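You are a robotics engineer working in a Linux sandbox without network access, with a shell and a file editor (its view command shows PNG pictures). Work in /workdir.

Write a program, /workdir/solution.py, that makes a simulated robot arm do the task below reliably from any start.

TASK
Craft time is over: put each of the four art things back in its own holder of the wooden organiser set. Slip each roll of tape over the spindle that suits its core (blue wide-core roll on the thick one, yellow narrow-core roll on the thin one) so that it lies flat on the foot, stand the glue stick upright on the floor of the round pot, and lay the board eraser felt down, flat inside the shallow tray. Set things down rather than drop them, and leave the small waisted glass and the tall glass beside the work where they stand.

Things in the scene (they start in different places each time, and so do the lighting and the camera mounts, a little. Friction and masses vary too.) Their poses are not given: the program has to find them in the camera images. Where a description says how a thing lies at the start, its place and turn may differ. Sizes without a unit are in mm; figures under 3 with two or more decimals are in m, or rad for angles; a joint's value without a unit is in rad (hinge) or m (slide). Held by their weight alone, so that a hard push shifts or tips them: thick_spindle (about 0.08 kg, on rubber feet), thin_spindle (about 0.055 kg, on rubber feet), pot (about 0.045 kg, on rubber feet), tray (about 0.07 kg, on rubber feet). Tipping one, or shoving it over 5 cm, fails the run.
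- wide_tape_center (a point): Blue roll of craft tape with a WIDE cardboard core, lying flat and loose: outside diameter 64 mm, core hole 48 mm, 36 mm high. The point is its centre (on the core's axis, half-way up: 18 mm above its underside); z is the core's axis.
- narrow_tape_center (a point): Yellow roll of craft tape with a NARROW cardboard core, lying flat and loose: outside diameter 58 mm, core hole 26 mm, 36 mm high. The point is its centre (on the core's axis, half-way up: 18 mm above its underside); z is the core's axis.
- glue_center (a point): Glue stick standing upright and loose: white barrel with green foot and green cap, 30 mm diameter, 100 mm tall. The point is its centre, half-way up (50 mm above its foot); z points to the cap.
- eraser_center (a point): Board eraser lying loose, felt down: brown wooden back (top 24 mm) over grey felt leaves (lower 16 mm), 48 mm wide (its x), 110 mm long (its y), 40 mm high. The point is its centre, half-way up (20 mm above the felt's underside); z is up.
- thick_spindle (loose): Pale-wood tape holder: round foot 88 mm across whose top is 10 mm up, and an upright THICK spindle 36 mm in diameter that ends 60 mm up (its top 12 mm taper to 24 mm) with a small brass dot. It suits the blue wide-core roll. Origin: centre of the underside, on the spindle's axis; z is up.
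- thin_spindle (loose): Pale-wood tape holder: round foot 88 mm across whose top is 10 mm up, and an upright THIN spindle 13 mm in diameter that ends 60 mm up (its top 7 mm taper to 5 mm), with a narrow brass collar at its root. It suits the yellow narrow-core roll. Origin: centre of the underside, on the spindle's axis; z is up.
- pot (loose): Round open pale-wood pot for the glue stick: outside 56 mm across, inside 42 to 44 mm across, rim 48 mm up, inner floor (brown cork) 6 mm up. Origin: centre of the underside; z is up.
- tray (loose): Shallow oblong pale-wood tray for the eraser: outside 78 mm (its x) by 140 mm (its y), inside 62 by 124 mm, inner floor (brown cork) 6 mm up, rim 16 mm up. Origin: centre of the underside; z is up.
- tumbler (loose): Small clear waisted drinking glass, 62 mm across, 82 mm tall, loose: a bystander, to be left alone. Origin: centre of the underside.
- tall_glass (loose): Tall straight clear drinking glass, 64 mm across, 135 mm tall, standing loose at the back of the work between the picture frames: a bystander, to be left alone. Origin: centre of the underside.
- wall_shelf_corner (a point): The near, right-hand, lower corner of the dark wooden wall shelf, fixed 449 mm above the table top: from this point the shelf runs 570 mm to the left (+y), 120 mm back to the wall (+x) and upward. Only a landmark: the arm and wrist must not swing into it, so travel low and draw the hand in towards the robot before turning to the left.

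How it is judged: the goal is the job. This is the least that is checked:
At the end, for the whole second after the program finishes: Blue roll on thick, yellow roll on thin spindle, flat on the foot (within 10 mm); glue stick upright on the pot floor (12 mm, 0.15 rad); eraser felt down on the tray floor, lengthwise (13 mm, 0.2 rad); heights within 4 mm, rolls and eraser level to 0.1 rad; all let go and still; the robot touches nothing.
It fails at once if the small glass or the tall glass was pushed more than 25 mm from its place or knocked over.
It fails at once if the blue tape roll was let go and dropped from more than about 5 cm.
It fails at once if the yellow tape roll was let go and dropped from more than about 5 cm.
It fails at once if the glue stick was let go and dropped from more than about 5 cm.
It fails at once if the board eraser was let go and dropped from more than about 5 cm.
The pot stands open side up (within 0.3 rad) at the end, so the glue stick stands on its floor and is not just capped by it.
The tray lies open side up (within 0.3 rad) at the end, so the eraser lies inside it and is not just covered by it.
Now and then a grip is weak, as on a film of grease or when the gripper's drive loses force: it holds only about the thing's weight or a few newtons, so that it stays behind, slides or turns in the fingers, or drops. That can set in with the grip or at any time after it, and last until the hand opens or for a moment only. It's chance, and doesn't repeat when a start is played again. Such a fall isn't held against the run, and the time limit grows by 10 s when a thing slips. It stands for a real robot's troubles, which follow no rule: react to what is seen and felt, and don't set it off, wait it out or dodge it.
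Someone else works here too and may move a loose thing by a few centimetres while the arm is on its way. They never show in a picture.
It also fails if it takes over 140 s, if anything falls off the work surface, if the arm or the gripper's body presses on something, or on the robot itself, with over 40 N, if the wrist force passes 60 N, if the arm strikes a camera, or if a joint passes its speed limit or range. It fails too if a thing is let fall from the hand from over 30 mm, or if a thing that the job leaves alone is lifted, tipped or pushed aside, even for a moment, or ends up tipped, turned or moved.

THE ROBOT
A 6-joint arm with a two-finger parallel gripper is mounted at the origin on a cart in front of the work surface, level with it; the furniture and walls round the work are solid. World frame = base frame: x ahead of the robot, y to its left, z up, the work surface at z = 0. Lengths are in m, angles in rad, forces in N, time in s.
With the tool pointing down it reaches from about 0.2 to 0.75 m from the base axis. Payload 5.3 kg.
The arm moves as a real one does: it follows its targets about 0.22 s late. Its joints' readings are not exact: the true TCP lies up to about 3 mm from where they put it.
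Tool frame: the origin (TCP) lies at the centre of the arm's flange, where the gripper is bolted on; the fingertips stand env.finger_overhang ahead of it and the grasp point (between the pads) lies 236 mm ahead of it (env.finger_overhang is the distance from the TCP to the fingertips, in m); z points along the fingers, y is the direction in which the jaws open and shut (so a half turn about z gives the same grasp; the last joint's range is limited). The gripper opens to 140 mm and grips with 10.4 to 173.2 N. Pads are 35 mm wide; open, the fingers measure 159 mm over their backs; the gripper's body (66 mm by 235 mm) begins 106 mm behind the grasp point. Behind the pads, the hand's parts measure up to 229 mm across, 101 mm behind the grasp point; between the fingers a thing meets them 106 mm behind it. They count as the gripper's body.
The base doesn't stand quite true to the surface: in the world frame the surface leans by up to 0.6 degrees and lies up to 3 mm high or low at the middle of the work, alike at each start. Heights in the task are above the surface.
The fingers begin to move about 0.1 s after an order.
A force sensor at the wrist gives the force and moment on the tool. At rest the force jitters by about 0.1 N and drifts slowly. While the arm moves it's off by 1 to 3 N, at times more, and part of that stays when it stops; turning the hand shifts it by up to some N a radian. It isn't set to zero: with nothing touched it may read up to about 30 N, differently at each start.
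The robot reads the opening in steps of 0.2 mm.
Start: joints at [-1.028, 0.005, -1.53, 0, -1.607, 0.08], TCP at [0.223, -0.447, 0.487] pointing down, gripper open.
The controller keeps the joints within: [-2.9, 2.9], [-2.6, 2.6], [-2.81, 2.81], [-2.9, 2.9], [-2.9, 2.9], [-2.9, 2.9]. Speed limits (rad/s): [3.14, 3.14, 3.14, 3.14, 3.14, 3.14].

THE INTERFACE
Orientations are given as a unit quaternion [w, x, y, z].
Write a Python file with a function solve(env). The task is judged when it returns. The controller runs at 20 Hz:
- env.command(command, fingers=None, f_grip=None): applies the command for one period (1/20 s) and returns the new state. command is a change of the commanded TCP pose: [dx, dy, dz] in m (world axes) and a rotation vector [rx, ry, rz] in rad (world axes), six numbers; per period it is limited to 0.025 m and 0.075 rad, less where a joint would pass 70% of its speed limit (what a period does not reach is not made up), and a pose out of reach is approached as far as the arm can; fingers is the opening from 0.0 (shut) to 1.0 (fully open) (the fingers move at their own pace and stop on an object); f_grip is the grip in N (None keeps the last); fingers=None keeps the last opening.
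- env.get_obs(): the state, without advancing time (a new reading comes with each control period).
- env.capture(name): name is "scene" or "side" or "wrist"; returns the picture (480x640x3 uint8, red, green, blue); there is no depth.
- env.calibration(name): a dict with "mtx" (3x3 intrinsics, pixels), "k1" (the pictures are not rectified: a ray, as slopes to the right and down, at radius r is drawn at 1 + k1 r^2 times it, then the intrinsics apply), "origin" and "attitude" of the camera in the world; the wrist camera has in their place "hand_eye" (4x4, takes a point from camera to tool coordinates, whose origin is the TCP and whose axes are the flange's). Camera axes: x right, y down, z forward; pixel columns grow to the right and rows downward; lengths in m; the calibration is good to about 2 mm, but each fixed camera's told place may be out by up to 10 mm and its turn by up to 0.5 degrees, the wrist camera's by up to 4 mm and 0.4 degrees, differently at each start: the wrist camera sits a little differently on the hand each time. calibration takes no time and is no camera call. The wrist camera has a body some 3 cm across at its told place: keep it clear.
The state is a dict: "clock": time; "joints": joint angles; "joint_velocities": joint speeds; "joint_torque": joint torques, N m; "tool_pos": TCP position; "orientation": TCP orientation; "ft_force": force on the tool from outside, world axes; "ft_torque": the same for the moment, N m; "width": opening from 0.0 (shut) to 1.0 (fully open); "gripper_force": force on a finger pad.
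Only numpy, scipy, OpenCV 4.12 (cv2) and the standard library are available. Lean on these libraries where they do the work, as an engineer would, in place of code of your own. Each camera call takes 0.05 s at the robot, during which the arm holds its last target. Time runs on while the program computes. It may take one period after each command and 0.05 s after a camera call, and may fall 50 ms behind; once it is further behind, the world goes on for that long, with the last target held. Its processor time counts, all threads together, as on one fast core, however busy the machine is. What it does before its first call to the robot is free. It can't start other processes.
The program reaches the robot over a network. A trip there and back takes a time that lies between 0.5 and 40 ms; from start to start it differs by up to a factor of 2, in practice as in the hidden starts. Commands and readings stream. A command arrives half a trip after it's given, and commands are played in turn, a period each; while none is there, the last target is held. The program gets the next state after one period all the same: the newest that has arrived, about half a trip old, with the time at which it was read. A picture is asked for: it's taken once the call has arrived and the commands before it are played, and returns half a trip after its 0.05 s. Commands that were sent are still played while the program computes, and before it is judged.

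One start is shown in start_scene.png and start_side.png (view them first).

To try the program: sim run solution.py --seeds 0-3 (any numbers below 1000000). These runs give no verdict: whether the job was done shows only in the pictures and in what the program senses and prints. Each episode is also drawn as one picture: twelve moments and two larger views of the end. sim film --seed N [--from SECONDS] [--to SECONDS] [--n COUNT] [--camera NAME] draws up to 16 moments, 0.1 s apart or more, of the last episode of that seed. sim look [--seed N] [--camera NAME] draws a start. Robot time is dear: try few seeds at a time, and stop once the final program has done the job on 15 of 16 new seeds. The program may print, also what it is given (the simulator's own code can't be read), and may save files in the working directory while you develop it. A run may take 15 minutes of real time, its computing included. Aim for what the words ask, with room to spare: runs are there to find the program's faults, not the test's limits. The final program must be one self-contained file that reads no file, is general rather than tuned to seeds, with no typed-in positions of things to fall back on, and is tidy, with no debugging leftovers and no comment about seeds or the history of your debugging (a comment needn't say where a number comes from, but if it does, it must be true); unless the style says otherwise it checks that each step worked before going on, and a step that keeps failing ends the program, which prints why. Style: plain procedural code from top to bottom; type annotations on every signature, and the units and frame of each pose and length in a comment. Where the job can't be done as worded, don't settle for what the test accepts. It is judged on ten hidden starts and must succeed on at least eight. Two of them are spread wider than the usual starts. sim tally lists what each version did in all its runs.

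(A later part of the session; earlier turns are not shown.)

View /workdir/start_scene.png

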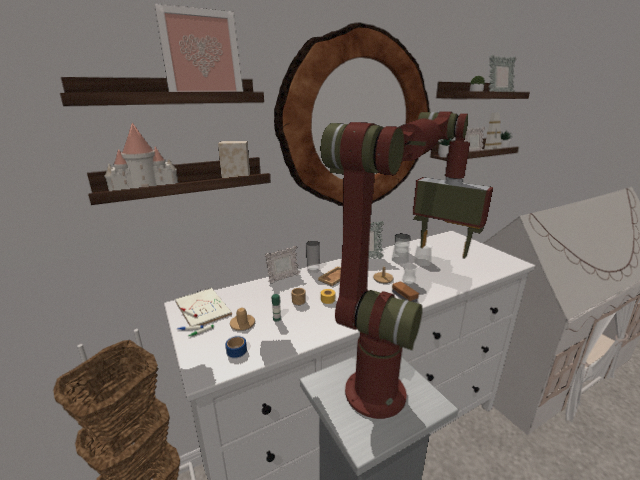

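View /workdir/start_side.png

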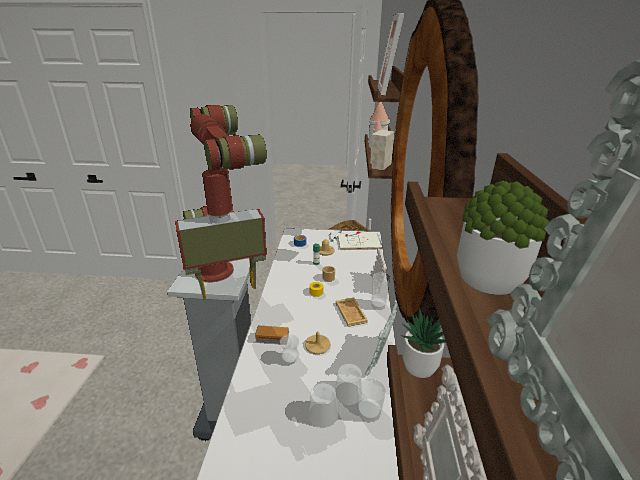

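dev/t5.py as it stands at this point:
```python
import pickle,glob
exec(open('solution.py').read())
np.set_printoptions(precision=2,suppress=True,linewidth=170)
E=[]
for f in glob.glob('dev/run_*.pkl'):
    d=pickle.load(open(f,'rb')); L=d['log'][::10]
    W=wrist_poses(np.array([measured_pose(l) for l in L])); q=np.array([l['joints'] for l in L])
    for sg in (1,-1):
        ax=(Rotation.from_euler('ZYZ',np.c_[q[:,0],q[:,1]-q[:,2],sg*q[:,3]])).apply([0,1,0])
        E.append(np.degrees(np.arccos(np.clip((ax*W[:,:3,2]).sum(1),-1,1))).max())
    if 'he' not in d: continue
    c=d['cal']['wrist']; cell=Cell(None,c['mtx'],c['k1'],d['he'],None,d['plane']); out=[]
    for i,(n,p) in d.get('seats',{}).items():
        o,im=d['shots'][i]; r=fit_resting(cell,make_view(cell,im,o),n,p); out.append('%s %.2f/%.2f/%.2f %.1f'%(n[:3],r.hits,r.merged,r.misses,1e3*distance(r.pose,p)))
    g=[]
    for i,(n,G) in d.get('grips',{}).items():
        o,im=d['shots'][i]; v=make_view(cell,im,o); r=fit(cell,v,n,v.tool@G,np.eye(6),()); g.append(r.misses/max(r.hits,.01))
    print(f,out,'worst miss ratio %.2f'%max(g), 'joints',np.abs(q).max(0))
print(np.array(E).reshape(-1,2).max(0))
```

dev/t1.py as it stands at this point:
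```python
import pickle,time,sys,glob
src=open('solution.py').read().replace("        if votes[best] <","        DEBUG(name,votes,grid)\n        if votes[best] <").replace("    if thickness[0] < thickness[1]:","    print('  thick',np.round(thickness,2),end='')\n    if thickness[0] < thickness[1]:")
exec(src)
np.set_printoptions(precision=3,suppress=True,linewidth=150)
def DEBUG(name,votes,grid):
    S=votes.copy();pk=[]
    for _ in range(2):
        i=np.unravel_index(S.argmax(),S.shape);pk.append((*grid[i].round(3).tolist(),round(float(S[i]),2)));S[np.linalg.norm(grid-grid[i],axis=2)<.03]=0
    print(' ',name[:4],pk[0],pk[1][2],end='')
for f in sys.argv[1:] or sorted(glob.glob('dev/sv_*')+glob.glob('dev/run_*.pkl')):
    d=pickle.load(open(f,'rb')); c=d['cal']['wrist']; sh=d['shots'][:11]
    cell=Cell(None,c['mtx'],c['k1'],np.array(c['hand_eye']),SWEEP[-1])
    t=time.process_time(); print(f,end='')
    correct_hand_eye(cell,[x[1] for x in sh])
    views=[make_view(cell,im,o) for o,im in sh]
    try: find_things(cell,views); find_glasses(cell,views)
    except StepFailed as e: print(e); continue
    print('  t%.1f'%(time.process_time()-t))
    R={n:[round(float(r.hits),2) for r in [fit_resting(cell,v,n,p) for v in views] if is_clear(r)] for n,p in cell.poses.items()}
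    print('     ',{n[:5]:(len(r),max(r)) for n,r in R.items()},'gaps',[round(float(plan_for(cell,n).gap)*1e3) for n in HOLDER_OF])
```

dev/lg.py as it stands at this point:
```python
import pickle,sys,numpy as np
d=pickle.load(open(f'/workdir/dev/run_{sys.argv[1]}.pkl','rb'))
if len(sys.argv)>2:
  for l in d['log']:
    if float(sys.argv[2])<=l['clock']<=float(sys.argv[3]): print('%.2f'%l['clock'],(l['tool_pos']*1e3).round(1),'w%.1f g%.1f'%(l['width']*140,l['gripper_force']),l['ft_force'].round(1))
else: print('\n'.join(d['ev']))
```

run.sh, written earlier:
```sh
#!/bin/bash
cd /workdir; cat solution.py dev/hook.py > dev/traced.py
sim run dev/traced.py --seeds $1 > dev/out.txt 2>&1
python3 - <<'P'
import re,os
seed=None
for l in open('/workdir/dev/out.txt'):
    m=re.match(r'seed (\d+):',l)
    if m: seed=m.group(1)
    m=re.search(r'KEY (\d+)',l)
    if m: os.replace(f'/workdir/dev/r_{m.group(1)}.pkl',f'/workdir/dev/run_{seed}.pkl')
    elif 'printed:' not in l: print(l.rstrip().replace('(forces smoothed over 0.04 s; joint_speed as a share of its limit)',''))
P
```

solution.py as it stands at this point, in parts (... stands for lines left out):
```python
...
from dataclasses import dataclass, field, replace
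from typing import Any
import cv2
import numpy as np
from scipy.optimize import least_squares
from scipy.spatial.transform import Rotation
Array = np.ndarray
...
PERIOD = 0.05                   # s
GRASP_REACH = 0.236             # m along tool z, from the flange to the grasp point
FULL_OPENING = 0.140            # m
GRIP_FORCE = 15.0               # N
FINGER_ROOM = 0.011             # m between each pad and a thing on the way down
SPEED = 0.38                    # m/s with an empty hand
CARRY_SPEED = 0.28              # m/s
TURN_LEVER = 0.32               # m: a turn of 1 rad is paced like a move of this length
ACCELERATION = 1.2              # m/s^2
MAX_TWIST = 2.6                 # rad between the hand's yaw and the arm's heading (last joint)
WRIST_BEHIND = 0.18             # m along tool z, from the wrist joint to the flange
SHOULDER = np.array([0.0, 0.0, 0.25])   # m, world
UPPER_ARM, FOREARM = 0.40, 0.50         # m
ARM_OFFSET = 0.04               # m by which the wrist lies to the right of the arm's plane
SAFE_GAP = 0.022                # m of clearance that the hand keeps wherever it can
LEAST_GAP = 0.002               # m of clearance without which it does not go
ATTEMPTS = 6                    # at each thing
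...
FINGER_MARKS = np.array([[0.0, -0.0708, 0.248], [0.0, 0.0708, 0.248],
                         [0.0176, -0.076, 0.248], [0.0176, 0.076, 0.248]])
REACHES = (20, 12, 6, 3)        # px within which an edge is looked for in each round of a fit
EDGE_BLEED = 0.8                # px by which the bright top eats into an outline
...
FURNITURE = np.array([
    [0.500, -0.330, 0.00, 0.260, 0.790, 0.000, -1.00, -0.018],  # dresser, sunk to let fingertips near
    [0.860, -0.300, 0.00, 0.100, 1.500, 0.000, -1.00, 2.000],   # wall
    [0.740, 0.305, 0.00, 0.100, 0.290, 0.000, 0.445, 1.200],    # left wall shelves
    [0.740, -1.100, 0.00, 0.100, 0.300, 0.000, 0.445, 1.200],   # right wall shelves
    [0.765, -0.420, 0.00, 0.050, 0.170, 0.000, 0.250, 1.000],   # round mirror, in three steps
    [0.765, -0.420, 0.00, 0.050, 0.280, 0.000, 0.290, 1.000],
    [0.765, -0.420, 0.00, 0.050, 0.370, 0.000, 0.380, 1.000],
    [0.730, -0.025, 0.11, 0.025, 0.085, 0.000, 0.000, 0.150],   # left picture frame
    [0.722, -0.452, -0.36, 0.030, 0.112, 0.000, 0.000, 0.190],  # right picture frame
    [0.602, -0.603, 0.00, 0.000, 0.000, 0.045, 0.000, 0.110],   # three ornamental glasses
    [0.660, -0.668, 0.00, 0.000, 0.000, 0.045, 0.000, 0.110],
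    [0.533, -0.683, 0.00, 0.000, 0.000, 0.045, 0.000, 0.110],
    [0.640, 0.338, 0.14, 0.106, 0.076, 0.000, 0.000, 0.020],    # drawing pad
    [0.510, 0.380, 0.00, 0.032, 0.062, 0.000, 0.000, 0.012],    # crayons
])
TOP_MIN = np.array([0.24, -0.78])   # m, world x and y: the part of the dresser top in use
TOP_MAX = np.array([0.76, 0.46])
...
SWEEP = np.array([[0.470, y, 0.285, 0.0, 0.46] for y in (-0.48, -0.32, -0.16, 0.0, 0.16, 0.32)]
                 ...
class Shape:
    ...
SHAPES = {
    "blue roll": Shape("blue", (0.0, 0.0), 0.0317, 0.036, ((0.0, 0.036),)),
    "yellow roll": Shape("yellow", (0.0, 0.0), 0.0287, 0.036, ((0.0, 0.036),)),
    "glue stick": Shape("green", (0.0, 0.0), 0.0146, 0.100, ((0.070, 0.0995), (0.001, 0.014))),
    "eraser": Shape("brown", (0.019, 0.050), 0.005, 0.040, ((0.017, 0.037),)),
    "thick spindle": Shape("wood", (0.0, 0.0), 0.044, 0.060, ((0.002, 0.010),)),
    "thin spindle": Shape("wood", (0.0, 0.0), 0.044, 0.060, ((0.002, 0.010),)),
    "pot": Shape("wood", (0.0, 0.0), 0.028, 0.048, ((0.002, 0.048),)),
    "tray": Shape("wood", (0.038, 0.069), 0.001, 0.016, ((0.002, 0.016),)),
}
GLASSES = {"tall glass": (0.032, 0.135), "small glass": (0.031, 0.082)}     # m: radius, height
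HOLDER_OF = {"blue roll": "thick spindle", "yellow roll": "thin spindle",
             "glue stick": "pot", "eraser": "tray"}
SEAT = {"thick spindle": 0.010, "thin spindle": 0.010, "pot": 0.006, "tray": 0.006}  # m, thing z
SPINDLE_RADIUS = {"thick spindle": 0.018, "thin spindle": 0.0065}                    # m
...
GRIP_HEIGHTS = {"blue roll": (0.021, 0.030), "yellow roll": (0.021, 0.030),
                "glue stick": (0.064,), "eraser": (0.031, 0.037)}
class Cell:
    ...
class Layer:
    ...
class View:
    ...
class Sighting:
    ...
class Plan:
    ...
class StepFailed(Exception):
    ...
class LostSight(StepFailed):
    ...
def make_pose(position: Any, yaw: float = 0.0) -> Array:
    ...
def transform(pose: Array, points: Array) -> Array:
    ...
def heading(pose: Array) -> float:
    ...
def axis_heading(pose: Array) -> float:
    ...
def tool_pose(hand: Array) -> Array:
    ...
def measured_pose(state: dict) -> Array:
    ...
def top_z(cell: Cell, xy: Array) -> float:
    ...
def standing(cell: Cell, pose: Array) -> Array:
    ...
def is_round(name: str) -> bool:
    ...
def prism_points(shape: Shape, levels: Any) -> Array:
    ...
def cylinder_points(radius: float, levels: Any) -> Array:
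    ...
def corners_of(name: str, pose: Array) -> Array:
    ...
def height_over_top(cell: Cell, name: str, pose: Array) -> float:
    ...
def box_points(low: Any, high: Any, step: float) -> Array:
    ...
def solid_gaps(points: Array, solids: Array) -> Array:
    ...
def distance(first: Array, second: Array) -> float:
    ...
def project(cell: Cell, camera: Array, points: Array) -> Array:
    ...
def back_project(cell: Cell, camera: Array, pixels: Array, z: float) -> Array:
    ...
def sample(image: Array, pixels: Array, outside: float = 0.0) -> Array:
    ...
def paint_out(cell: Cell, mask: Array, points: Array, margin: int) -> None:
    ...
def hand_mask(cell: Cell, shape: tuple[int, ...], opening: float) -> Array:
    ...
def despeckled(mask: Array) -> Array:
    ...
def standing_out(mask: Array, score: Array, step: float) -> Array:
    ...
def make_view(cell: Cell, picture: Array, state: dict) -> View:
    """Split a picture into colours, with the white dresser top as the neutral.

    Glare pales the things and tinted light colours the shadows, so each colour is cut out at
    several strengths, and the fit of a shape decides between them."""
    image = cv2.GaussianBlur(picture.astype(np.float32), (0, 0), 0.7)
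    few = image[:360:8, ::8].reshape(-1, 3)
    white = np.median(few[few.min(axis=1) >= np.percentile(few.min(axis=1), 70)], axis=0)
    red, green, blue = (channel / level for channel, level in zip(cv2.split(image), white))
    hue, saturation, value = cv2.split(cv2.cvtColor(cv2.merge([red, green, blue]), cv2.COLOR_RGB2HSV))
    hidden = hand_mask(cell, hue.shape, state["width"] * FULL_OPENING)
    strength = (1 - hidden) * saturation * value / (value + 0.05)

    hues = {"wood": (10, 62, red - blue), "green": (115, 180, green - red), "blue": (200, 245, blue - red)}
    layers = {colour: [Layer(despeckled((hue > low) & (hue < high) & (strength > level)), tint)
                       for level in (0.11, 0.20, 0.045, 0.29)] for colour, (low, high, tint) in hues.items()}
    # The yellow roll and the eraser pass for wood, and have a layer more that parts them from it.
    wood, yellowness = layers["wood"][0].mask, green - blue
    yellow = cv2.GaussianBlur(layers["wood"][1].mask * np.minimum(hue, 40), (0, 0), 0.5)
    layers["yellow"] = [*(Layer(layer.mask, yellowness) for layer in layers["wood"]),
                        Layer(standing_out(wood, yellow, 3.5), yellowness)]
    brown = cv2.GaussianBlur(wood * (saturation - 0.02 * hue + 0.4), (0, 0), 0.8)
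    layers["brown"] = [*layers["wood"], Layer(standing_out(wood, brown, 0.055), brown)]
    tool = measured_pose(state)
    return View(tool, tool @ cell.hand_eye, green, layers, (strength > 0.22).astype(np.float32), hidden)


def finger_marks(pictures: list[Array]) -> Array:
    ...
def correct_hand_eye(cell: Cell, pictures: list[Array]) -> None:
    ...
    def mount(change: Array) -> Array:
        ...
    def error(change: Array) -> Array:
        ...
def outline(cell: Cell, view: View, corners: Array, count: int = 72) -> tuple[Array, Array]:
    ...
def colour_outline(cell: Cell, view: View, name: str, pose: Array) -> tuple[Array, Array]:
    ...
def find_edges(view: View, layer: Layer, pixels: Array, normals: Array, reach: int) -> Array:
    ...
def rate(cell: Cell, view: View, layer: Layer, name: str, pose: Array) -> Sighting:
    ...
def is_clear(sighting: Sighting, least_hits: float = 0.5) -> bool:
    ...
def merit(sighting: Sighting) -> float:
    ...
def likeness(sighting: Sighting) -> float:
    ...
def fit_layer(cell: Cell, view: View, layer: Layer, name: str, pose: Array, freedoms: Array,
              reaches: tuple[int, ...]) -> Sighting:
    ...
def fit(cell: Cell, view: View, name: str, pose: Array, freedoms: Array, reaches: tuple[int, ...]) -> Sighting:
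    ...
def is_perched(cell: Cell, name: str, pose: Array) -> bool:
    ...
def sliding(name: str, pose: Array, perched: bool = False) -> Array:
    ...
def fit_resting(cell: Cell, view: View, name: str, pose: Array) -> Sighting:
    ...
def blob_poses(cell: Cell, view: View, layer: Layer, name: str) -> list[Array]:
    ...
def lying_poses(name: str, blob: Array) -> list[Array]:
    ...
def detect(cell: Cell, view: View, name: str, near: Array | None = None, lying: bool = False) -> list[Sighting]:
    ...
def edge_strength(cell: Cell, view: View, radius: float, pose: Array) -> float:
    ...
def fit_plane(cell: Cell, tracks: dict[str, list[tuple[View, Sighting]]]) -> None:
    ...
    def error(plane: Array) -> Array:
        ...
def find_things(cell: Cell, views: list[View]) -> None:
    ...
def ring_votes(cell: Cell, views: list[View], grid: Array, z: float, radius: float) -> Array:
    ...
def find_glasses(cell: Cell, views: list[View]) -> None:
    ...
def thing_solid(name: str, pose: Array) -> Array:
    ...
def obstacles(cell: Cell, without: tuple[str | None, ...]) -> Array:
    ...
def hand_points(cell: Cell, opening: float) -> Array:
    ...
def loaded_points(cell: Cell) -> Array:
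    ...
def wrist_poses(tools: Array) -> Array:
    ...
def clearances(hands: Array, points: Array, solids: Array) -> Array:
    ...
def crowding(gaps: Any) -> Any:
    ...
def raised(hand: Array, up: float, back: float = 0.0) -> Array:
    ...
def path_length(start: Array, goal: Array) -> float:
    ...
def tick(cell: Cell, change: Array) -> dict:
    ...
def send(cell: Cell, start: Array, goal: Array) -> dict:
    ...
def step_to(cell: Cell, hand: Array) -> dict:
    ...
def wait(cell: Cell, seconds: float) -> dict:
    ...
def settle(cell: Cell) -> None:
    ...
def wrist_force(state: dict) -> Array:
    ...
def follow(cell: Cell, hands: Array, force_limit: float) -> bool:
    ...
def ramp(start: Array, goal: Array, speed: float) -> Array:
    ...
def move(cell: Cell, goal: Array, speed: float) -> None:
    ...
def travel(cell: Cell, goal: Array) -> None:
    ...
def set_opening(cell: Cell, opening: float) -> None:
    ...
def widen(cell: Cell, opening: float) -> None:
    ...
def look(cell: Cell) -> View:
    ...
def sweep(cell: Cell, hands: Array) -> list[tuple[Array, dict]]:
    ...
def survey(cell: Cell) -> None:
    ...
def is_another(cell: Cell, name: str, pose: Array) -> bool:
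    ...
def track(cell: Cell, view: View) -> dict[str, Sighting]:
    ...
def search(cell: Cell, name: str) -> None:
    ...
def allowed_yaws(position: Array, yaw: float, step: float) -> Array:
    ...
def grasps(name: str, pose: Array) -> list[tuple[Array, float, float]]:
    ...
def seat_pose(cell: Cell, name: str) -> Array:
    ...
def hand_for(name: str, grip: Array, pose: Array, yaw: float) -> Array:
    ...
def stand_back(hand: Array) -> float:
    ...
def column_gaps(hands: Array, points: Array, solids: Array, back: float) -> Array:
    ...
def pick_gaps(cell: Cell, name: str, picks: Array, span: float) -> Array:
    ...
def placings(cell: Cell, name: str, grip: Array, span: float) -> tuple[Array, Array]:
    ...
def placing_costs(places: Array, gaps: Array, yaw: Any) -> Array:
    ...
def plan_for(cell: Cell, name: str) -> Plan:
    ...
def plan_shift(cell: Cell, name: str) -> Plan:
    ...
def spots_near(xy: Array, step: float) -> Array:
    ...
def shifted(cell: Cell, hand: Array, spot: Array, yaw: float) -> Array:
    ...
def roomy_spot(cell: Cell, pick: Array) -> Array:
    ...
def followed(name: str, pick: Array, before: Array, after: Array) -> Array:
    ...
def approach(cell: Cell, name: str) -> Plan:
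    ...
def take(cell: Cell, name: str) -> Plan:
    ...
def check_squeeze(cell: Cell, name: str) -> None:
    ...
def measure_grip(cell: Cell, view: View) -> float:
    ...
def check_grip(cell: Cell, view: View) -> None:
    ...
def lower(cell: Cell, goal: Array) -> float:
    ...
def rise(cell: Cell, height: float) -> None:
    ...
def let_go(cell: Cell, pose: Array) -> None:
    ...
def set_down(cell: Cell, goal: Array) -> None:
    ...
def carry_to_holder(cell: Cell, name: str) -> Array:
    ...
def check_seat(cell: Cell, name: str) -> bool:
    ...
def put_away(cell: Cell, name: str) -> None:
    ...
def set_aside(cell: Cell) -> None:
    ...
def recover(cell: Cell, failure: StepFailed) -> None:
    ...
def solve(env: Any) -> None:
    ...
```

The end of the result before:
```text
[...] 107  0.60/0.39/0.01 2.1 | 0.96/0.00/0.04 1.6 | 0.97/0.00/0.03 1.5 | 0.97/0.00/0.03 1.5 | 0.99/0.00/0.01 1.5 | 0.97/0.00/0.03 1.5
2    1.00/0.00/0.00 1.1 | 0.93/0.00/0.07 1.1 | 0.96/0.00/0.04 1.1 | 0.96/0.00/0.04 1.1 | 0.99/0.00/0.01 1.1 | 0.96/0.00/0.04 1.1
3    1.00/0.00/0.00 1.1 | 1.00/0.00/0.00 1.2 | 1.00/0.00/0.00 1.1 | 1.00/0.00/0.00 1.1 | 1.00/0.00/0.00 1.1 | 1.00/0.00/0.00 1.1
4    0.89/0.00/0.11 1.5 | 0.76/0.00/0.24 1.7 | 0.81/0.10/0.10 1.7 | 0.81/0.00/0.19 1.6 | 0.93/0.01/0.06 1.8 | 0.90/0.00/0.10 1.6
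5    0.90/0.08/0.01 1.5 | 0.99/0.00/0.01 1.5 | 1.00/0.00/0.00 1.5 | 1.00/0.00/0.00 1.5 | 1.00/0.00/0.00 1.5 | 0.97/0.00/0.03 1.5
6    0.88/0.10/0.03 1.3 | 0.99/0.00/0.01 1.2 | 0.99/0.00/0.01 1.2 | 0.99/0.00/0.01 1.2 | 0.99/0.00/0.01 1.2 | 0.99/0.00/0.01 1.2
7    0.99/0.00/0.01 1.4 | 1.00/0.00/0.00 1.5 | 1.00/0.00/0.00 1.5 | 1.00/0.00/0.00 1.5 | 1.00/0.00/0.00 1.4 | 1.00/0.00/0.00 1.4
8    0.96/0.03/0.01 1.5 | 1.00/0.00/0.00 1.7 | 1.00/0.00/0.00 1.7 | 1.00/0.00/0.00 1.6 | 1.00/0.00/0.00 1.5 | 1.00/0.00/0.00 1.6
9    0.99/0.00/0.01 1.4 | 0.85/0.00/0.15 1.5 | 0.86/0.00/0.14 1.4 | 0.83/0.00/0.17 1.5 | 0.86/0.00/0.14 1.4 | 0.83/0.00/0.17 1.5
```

```bash
cd /workdir && python3 - <<'E'
exec(open('dev/ed.py').read())
rep('''    # The yellow roll and the eraser pass for wood, and have a layer more that parts them from it.
''','''    # The yellow roll and the eraser pass for wood, and have further layers that part them from it.
''')
rep('''    layers["yellow"] = [*(Layer(layer.mask, yellowness) for layer in layers["wood"]),
                        Layer(standing_out(wood, yellow, 3.5), yellowness)]
''','''    vivid = cv2.GaussianBlur(wood * (saturation + 0.02 * hue), (0, 0), 0.5)
    masks = [*(layer.mask for layer in layers["wood"]), standing_out(wood, yellow, 3.5), standing_out(wood, vivid, 0.2)]
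    layers["yellow"] = [Layer(mask, yellowness) for mask in masks]
''')
save()
E
awk 'length>120' solution.py; python3 dev/t5.py | cut -c1-200; python3 dev/t1.py 2>&1 | tail -30 | cut -c1-200
```

```text
dev/run_5.pkl ['glu 1.00/0.00/0.00 1.4', 'yel 0.97/0.00/0.03 1.5', 'blu 1.00/0.00/0.00 1.4', 'era 1.00/0.00/0.00 0.7'] worst miss ratio 0.04 joints [1.03 0.56 2.09 0.38 1.65 1.49]
dev/run_105.pkl ['yel 1.00/0.00/0.00 1.5', 'glu 1.00/0.00/0.00 2.0', 'blu 1.00/0.00/0.00 1.4', 'era 0.99/0.00/0.01 1.2'] worst miss ratio 0.02 joints [1.03 0.56 2.09 0.38 1.66 2.36]
dev/run_104.pkl ['glu 1.00/0.00/0.00 2.7', 'yel 0.99/0.01/0.00 1.4', 'blu 1.00/0.00/0.00 2.2', 'era 1.00/0.00/0.00 1.9'] worst miss ratio 0.05 joints [1.03 0.57 2.43 0.38 1.66 1.32]
dev/run_7.pkl ['glu 1.00/0.00/0.00 1.7', 'yel 0.99/0.00/0.01 1.4', 'blu 1.00/0.00/0.00 1.2', 'era 0.96/0.00/0.04 2.2'] worst miss ratio 0.02 joints [1.03 0.65 2.57 0.44 1.66 2.52]
dev/run_4.pkl ['blu 1.00/0.00/0.00 0.9', 'yel 0.90/0.00/0.10 1.6', 'glu 1.00/0.00/0.00 2.0', 'era 0.99/0.00/0.01 0.4'] worst miss ratio 0.11 joints [1.09 0.69 2.51 0.48 1.66 1.1 ]
dev/run_2.pkl ['yel 1.00/0.00/0.00 1.1', 'glu 1.00/0.00/0.00 1.9', 'blu 1.00/0.00/0.00 1.1', 'era 1.00/0.00/0.00 1.2'] worst miss ratio 0.12 joints [1.03 0.57 2.28 0.48 1.66 1.44]
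dev/run_10.pkl ['blu 1.00/0.00/0.00 0.9', 'yel 1.00/0.00/0.00 1.2', 'era 1.00/0.00/0.00 1.8', 'glu 1.00/0.00/0.00 2.2'] worst miss ratio 0.02 joints [1.03 0.57 2.28 0.44 1.66 1.11]
dev/run_101.pkl ['glu 1.00/0.00/0.00 1.5', 'yel 1.00/0.00/0.00 2.0', 'blu 1.00/0.00/0.00 1.3', 'era 1.00/0.00/0.00 0.9'] worst miss ratio 0.02 joints [1.03 0.56 2.28 0.38 1.66 0.99]
dev/run_1.pkl ['blu 1.00/0.00/0.00 1.9', 'yel 0.97/0.00/0.03 1.0', 'glu 0.99/0.00/0.01 2.7', 'era 0.83/0.00/0.17 1.3'] worst miss ratio 0.06 joints [1.03 0.6  2.12 0.38 1.66 1.33]
dev/run_3.pkl ['blu 1.00/0.00/0.00 1.4', 'yel 1.00/0.00/0.00 1.1', 'glu 1.00/0.00/0.00 0.9', 'era 0.97/0.00/0.03 0.9'] worst miss ratio 0.03 joints [1.03 0.56 2.05 0.38 1.66 1.38]
dev/run_107.pkl ['yel 0.97/0.00/0.03 1.5', 'glu 1.00/0.00/0.00 2.0', 'era 1.00/0.00/0.00 0.7', 'blu 1.00/0.00/0.00 1.4'] worst miss ratio 0.02 joints [1.03 0.61 2.26 0.38 1.66 2.03]
dev/run_106.pkl ['blu 1.00/0.00/0.00 1.2', 'glu 1.00/0.00/0.00 0.7'] worst miss ratio 0.44 joints [1.13 0.64 2.   0.38 1.66 1.14]
dev/run_8.pkl ['yel 0.96/0.03/0.01 1.5', 'blu 1.00/0.00/0.00 1.6', 'glu 1.00/0.00/0.00 1.7', 'era 0.94/0.00/0.06 2.4'] worst miss ratio 0.09 joints [1.19 1.23 2.15 0.67 2.29 2.73]
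dev/run_100.pkl ['glu 1.00/0.00/0.00 1.4', 'yel 0.92/0.00/0.08 2.3', 'blu 1.00/0.00/0.00 0.9', 'era 0.99/0.00/0.01 0.5'] worst miss ratio 0.02 joints [1.03 0.56 2.02 0.38 1.66 1.43]
dev/run_103.pkl ['yel 0.97/0.00/0.03 2.1', 'glu 1.00/0.00/0.00 1.6', 'blu 1.00/0.00/0.00 0.9', 'era 0.79/0.00/0.21 0.5'] worst miss ratio 0.41 joints [1.03 0.56 2.06 0.38 1.66 1.29]
dev/run_6.pkl ['yel 0.99/0.00/0.01 1.2', 'glu 1.00/0.00/0.00 1.9', 'blu 1.00/0.00/0.00 0.9', 'era 1.00/0.00/0.00 1.1'] worst miss ratio 0.02 joints [1.03 0.58 2.02 0.38 1.66 0.99]
dev/run_0.pkl ['yel 1.00/0.00/0.00 0.8', 'blu 1.00/0.00/0.00 1.4', 'glu 1.00/0.00/0.00 1.8', 'era 1.00/0.00/0.00 1.7'] worst miss ratio 4.20 joints [1.03 0.65 2.51 0.45 1.66 1.02]
dev/run_9.pkl ['blu 1.00/0.00/0.00 1.6', 'glu 0.82/0.00/0.18 3.8', 'yel 0.99/0.00/0.01 1.4', 'era 0.79/0.00/0.00 1.5'] worst miss ratio 0.38 joints [1.03 0.56 2.49 0.96 1.66 2.22]
[  3.08 109.37]
dev/run_107.pkl  thick [ 0.1 -0.1]  tall (0.682, -0.192, 0.92) 0.34  smal (0.575, -0.495, 0.81) 0.29  t4.2
      {'blue ': (2, 1.0), 'yello': (5, 1.0), 'glue ': (4, 1.0), 'erase': (5, 1.0), 'thick': (4, 1.0), 'thin ': (5, 1.0), 'pot': (3, 1.0), 'tray': (3, 1.0)} gaps [22, 21, 40, 33]
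dev/run_2.pkl  thick [ 0.08 -0.11]  tall (0.715, -0.171, 0.98) 0.31  smal (0.309, -0.434, 0.65) 0.38  t5.2
      {'blue ': (5, 1.0), 'yello': (6, 1.0), 'glue ': (5, 1.0), 'erase': (3, 1.0), 'thick': (5, 1.0), 'thin ': (2, 1.0), 'pot': (4, 1.0), 'tray': (3, 1.0)} gaps [24, 25, 22, 36]
dev/run_3.pkl  thick [-0.12  0.05]  tall (0.691, -0.18, 0.92) 0.51  smal (0.421, -0.535, 0.94) 0.3  t5.3
      {'blue ': (5, 1.0), 'yello': (6, 1.0), 'glue ': (2, 1.0), 'erase': (3, 1.0), 'thick': (4, 1.0), 'thin ': (5, 1.0), 'pot': (5, 1.0), 'tray': (7, 1.0)} gaps [25, 25, 47, 35]
dev/run_4.pkl  thick [-0.11  0.08]  tall (0.628, -0.052, 0.82) 0.4  smal (0.488, -0.562, 0.89) 0.32  t5.0
      {'blue ': (5, 1.0), 'yello': (5, 1.0), 'glue ': (2, 1.0), 'erase': (6, 1.0), 'thick': (4, 1.0), 'thin ': (7, 1.0), 'pot': (5, 1.0), 'tray': (4, 1.0)} gaps [25, 26, 27, 25]
dev/run_5.pkl  thick [-0.11  0.08]  tall (0.719, -0.182, 1.05) 0.42  smal (0.399, -0.544, 0.89) 0.33  t4.9
      {'blue ': (2, 1.0), 'yello': (5, 1.0), 'glue ': (2, 1.0), 'erase': (4, 1.0), 'thick': (4, 1.0), 'thin ': (4, 1.0), 'pot': (4, 1.0), 'tray': (4, 1.0)} gaps [23, 26, 50, 36]
dev/run_6.pkl  thick [-0.11  0.07]  tall (0.685, -0.172, 0.92) 0.44  smal (0.41, -0.534, 0.9) 0.33  t5.4
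      {'blue ': (5, 1.0), 'yello': (6, 1.0), 'glue ': (2, 1.0), 'erase': (4, 1.0), 'thick': (4, 1.0), 'thin ': (6, 1.0), 'pot': (5, 1.0), 'tray': (5, 1.0)} gaps [24, 27, 45, 32]
dev/run_7.pkl  thick [ 0.07 -0.12]  tall (0.704, -0.188, 0.94) 0.49  smal (0.414, -0.511, 0.89) 0.35  t5.0
      {'blue ': (6, 1.0), 'yello': (6, 1.0), 'glue ': (3, 1.0), 'erase': (2, 1.0), 'thick': (4, 1.0), 'thin ': (5, 1.0), 'pot': (7, 1.0), 'tray': (5, 1.0)} gaps [17, 16, 29, 30]
dev/run_8.pkl  thick [-0.11  0.07]  tall (0.722, -0.175, 1.03) 0.35  smal (0.582, -0.465, 0.85) 0.34  t5.1
      {'blue ': (6, 1.0), 'yello': (6, 1.0), 'glue ': (3, 1.0), 'erase': (2, 1.0), 'thick': (4, 1.0), 'thin ': (3, 1.0), 'pot': (4, 1.0), 'tray': (5, 1.0)} gaps [19, 25, 50, 27]
dev/run_9.pkl  thick [-0.09  0.04]  tall (0.715, -0.178, 1.0) 0.54  smal (0.438, -0.502, 0.97) 0.35  t4.7
      {'blue ': (5, 1.0), 'yello': (6, 1.0), 'glue ': (2, 1.0), 'erase': (5, 1.0), 'thick': (7, 1.0), 'thin ': (4, 1.0), 'pot': (5, 1.0), 'tray': (3, 1.0)} gaps [27, 24, 35, 18]
dev/sv_10.pkl  thick [ 0.07 -0.1 ]  tall (0.639, -0.065, 0.85) 0.39  smal (0.422, -0.545, 0.87) 0.3  t5.7
      {'blue ': (5, 1.0), 'yello': (5, 1.0), 'glue ': (5, 1.0), 'erase': (4, 1.0), 'thick': (4, 1.0), 'thin ': (6, 1.0), 'pot': (5, 1.0), 'tray': (6, 1.0)} gaps [16, 25, 24, 28]
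dev/sv_11.pkl  thick [-0.11  0.06]  tall (0.714, -0.196, 0.9) 0.45  smal (0.416, -0.502, 0.93) 0.3  t5.0
      {'blue ': (5, 1.0), 'yello': (7, 1.0), 'glue ': (5, 1.0), 'erase': (1, 0.99), 'thick': (4, 1.0), 'thin ': (5, 1.0), 'pot': (5, 1.0), 'tray': (4, 1.0)} gaps [20, 22, 29, 29]
dev/sv_16.pkl  thick [-0.12  0.09]  tall (0.698, -0.263, 0.82) 0.46  smal (0.401, -0.579, 0.85) 0.43  t3.9
      {'blue ': (6, 1.0), 'yello': (3, 1.0), 'glue ': (2, 1.0), 'erase': (5, 1.0), 'thick': (4, 1.0), 'thin ': (4, 1.0), 'pot': (4, 1.0), 'tray': (4, 1.0)} gaps [24, 23, 50, 16]
dev/sv_20.pkl  thick [-0.08  0.06]  tall (0.714, -0.18, 0.88) 0.38  smal (0.42, -0.549, 0.88) 0.32  t4.0
      {'blue ': (2, 1.0), 'yello': (6, 1.0), 'glue ': (4, 1.0), 'erase': (5, 1.0), 'thick': (6, 1.0), 'thin ': (5, 1.0), 'pot': (6, 1.0), 'tray': (4, 1.0)} gaps [24, 23, 23, 34]
dev/sv_23.pkl  thick [ 0.05 -0.07]  tall (0.645, -0.069, 0.84) 0.5  smal (0.455, -0.516, 0.83) 0.38  t4.5
      {'blue ': (4, 1.0), 'yello': (5, 1.0), 'glue ': (4, 1.0), 'erase': (6, 1.0), 'thick': (5, 1.0), 'thin ': (5, 1.0), 'pot': (4, 1.0), 'tray': (4, 1.0)} gaps [22, 13, 20, 21]
dev/sv_25.pkl  thick [-0.08  0.06]  tall (0.716, -0.194, 0.91) 0.39  smal (0.318, -0.605, 0.59) 0.35  t4.2
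      {'blue ': (7, 1.0), 'yello': (1, 0.92), 'glue ': (5, 1.0), 'erase': (3, 1.0), 'thick': (3, 1.0), 'thin ': (4, 1.0), 'pot': (6, 1.0), 'tray': (5, 1.0)} gaps [24, 25, 36, 31]
```

```bash
cd /workdir && python3 dev/lg.py 0 | grep -i grip | cut -c1-160; dev/run.sh 102; dev/run.sh 106
```

```text
 22.2 #14 grip yellow roll [ -0.8  -0.  257.5] [ 505.2 -306.    23.4] h0.58 g0.00 m0.03 w58.3
 23.8 #15 grip yellow roll [ -0.8  -0.  257.5] [ 421.  -501.2   91.1] h0.58 g0.00 m0.03 w58.3
 24.7 #16 grip yellow roll [ -0.8  -0.  257.5] [ 489.1 -500.9   86. ] h0.26 g0.01 m0.31 w58.3
 36.7 #21 grip yellow roll [ -0.5  -0.1 257.5] [ 409.8 -439.6   23.6] h0.06 g0.22 m0.29 w56.4
 44.6 #26 grip yellow roll [ -0.5  -0.  257.5] [ 406.4 -450.9   24.1] h0.60 g0.00 m0.01 w58.0
 45.7 #27 grip yellow roll [ -0.5  -0.  257.5] [ 420.3 -499.8   91.3] h0.60 g0.00 m0.01 w58.0
 46.7 #28 grip yellow roll [ -0.5  -0.  257.5] [ 489.2 -500.9   86.1] h0.57 g0.01 m0.03 w58.0
 56.0 #33 grip blue roll [ -0.5   0.  257.5] [ 516.6 -141.1   23. ] h0.61 g0.00 m0.00 w62.7
 57.4 #34 grip blue roll [ -0.5   0.  257.5] [472.2  31.8  89.3] h0.61 g0.00 m0.00 w62.7
 58.5 #35 grip blue roll [ -0.5   0.  257.5] [542.6  32.1  84.4] h0.61 g0.00 m0.00 w62.7
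 68.1 #40 grip glue stick [-16.3   0.1 300.5] [443.8 335.1  21.9] h0.35 g0.00 m0.03 w29.0
 70.0 #41 grip glue stick [-16.3   0.1 300.5] [506.4 130.4  77.4] h0.36 g0.00 m0.03 w29.0
 71.0 #42 grip glue stick [-16.3   0.1 300.5] [574.8 130.8  72.1] h0.38 g0.00 m0.01 w29.0
 80.2 #47 grip eraser [-19.3  -0.  271.4] [428.8 108.6  22.5] h0.71 g0.00 m0.00 w109.7
 82.9 #48 grip eraser [-19.3  -0.  271.4] [ 602.3 -256.    47.6] h0.38 g0.32 m0.00 w109.7
 83.9 #49 grip eraser [-19.3  -0.  271.4] [ 668.5 -241.7   41.2] h0.03 g0.67 m0.00 w109.7
seed 102: ran (77.16 s, 3.79 s of it while the program computed)
  peaks : {'wrist_N': 11.38, 'joint_speed': 0.36}; upsets: ['wide_tape was moved 26 mm at 24.6 s']
     30.6 #17 the glue stick is in its holder
     43.4 #24 the yellow roll is in its holder
     48.3 #27 the grip on the blue roll is weak; trying again
     60.9 #34 the blue roll is in its holder
     75.6 #41 the eraser is in its holder
    glue gap21 p0.25 dz0.2 off2.0 h1.00 | yell gap25 p0.00 dz0.6 off1.2 h1.00 | blue gap23 p0.25 blue gap23 p0.25 dz0.2 off0.6 h1.00 | eras gap31 p0.25 dz0.6 off1.2 h0.97 |
seed 102 drawn, picture: /workdir/pics/film_40_102.png
1 run
seed 106: ran (96.72 s, 3.7 s of it while the program computed)
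  peaks : {'wrist_N': 13.65, 'joint_speed': 0.36}
     23.2 #13 the grip on the blue roll is weak; trying again
     36.6 #20 the blue roll is in its holder
     45.9 #26 the glue stick slid in the fingers; trying again
     64.1 #33 the glue stick is in its holder
     77.7 #40 the yellow roll is in its holder
     83.9 #43 the grip on the eraser is weak; trying again
     95.3 #50 the eraser is in its holder
    blue gap22 p0.00 blue gap22 p0.00 dz0.2 off1.1 h1.00 | glue gap36 p0.00 dz0.6 glue gap22 p0.00 dz-4.2 off4.5 h1.00 | yell gap25 p0.00 dz1.0 off1.7 h0.93 | eras gap35 p0.25 eras gap35 p0.25 dz2.4 off1.8 h0.85 |
seed 106 drawn, picture: /workdir/pics/film_41_106.png
1 run
```

```bash
cd /workdir && python3 dev/lg.py 106 | sed -n 1,70p | cut -c1-220 | grep -v track | sed -n 8,32p; cat dev/out.txt | head -5; cat dev/show.py
```

View /workdir/pics/film_41_106.png

```text
 36.6 #20 seated blue roll True [ 540.3 -474.9   10.1] h1.00 g0.00 m0.00 0.0010513193302146403
 39.5 #22 plan glue stick Plan(cost=np.float64(0.07853460549056508), gap=np.float32(0.03646502), pick=array([ 0.4821, -0.0805,  0.0631,  0.2749,  0.    ]), span=np.float64(0.0292), direct=True)
 42.8 #24 grip glue stick [ -0.3  -0.2 300.6] [481.3 -80.6  17.4] h0.36 g0.00 m0.00 w29.2
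 44.9 #25 grip glue stick [ -0.3  -0.2 300.6] [ 442.7 -344.9   78.5] h0.28 g0.00 m0.07 w29.2
 45.9 #26 grip glue stick [ -0.3  -0.2 300.6] [ 508.5 -326.7   73.2] h0.21 g0.00 m0.14 w29.2
 48.7 #26 lower 0.0006000000000000033
 52.3 #28 plan glue stick Plan(cost=np.float64(0.06644670021023548), gap=np.float32(0.02209502), pick=array([ 0.5689, -0.306 ,  0.0633,  0.2608,  0.    ]), span=np.float64(0.0292), direct=True)
 56.3 #30 grip glue stick [ -2.8  -0.  300.8] [ 566.3 -306.8   20.9] h0.25 g0.00 m0.10 w29.0
 58.3 #31 grip glue stick [ -2.8  -0.  300.8] [ 440.9 -345.1   78.1] h0.29 g0.00 m0.04 w29.0
 59.4 #32 grip glue stick [ -2.8  -0.  300.8] [ 509.1 -326.1   72.1] h0.25 g0.00 m0.10 w29.0
 62.0 #32 lower -0.004240000000000008
 64.1 #33 seated glue stick True [ 512.2 -324.8    5.7] h1.00 g0.00 m0.00 0.00446039353864655
 67.8 #35 plan yellow roll Plan(cost=np.float64(0.06681127765553942), gap=np.float32(0.02524429), pick=array([0.3867, 0.3385, 0.0192, 0.2632, 0.    ]), span=np.float64(0.0574), direct=True)
 71.0 #37 grip yellow roll [ -0.1  -0.1 256.3] [386.8 339.4  20.7] h0.57 g0.00 m0.00 w56.4
 72.4 #38 grip yellow roll [ -0.1  -0.1 256.3] [384.8 169.1  90.9] h0.58 g0.00 m0.00 w56.4
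 73.5 #39 grip yellow roll [ -0.1  -0.1 256.3] [450.6 187.2  85.8] h0.50 g0.07 m0.03 w56.4
 76.0 #39 lower 0.0010399999999999993
 77.7 #40 seated yellow roll True [451.2 188.    8.4] h0.93 g0.00 m0.07 0.001684057497889025
 81.8 #42 plan eraser Plan(cost=np.float64(2.8573604535694384), gap=np.float32(0.034924023), pick=array([ 0.4105, -0.2886,  0.033 , -0.5178,  0.25  ]), span=np.float64(0.11), direct=True)
 87.0 #45 plan eraser Plan(cost=np.float64(2.4681215603829427), gap=np.float32(0.034924023), pick=array([ 0.411, -0.288,  0.033, -0.518,  0.25 ]), span=np.float64(0.11), direct=True)
 89.9 #47 grip eraser [ -7.7  -0.  266.9] [ 410.6 -287.3   19. ] h0.68 g0.00 m0.00 w109.7
 91.6 #48 grip eraser [ -7.7  -0.  266.9] [492.8 -74.6  43.6] h0.69 g0.00 m0.00 w109.7
 92.7 #49 grip eraser [ -7.7  -0.  266.9] [578.2 -90.5  38.5] h0.57 g0.00 m0.12 w109.7
 94.1 #49 lower 0.002360000000000001
 95.3 #50 seated eraser True [580.  -90.1   4.6] h0.85 g0.00 m0.15 0.0018196393109465748
seed 106: ran (96.72 s, 3.7 s of it while the program computed)
  peaks (forces smoothed over 0.04 s; joint_speed as a share of its limit): {'wrist_N': 13.65, 'joint_speed': 0.36}
  printed:
     23.2 #13 the grip on the blue roll is weak; trying again
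     36.6 #20 the blue roll is in its holder
import pickle,sys
exec(open('/workdir/solution.py').read())
ims=[]
for a in sys.argv[1:]:
    s,i=a.split(':'); i=int(i); d=pickle.load(open(f'/workdir/dev/run_{s}.pkl','rb')); c=d['cal']['wrist']
    cell=Cell(None,c['mtx'],c['k1'],d.get('he',np.array(c['hand_eye'])),None)
    o,im=d['shots'][i]; v=make_view(cell,im,o); im=np.clip(im[...,::-1]*1.25,0,255).astype('u1').copy()
    cs=cv2.findContours(v.hidden.astype('u1'),cv2.RETR_LIST,cv2.CHAIN_APPROX_NONE)[0]; cv2.drawContours(im,cs,-1,(255,0,255),1)
    P=[]
    if i in d.get('grips',{}): n,g=d['grips'][i]; P.append((n,v.tool@g))
    if i in d.get('seats',{}): P.append(d['seats'][i])
    for n,p in P:
        for q in project(cell,v.camera,colour_outline(cell,v,n,p)[0]): cv2.circle(im,tuple(np.round(q).astype(int).tolist()),1,(0,0,255))
    cv2.putText(im,a,(5,25),0,.8,(0,0,255),2); ims.append(im[:430])
while len(ims)%3: ims.append(ims[0]*0)
cv2.imwrite('/workdir/m.png',np.vstack([np.hstack(ims[i:i+3]) for i in range(0,len(ims),3)]))
```

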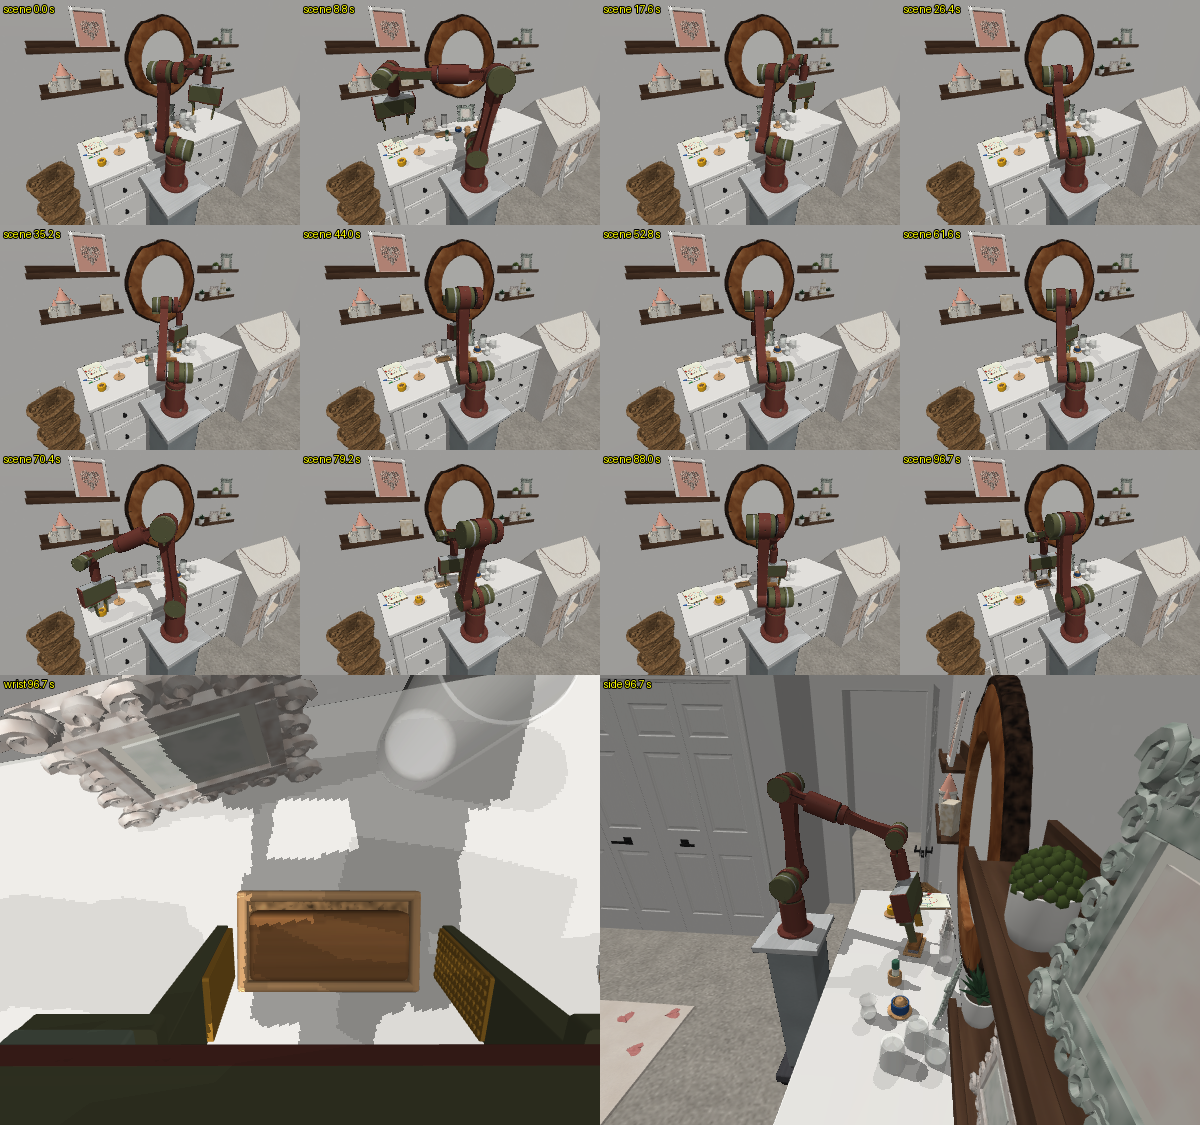

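```bash
cd /workdir && python3 dev/show.py 106:24 106:25 106:26 106:30 106:31 106:32 && python3 - <<'E'
import cv2,numpy as np
m=cv2.imread('/workdir/m.png')
t=[cv2.resize(m[r*430+190:r*430+410,c*640+240:c*640+470],None,fx=2.5,fy=2.5) for r in range(2) for c in range(3)]
cv2.imwrite('/workdir/m.png',np.vstack([np.hstack(t[:3]),np.hstack(t[3:])]))
E
```

View /workdir/m.png

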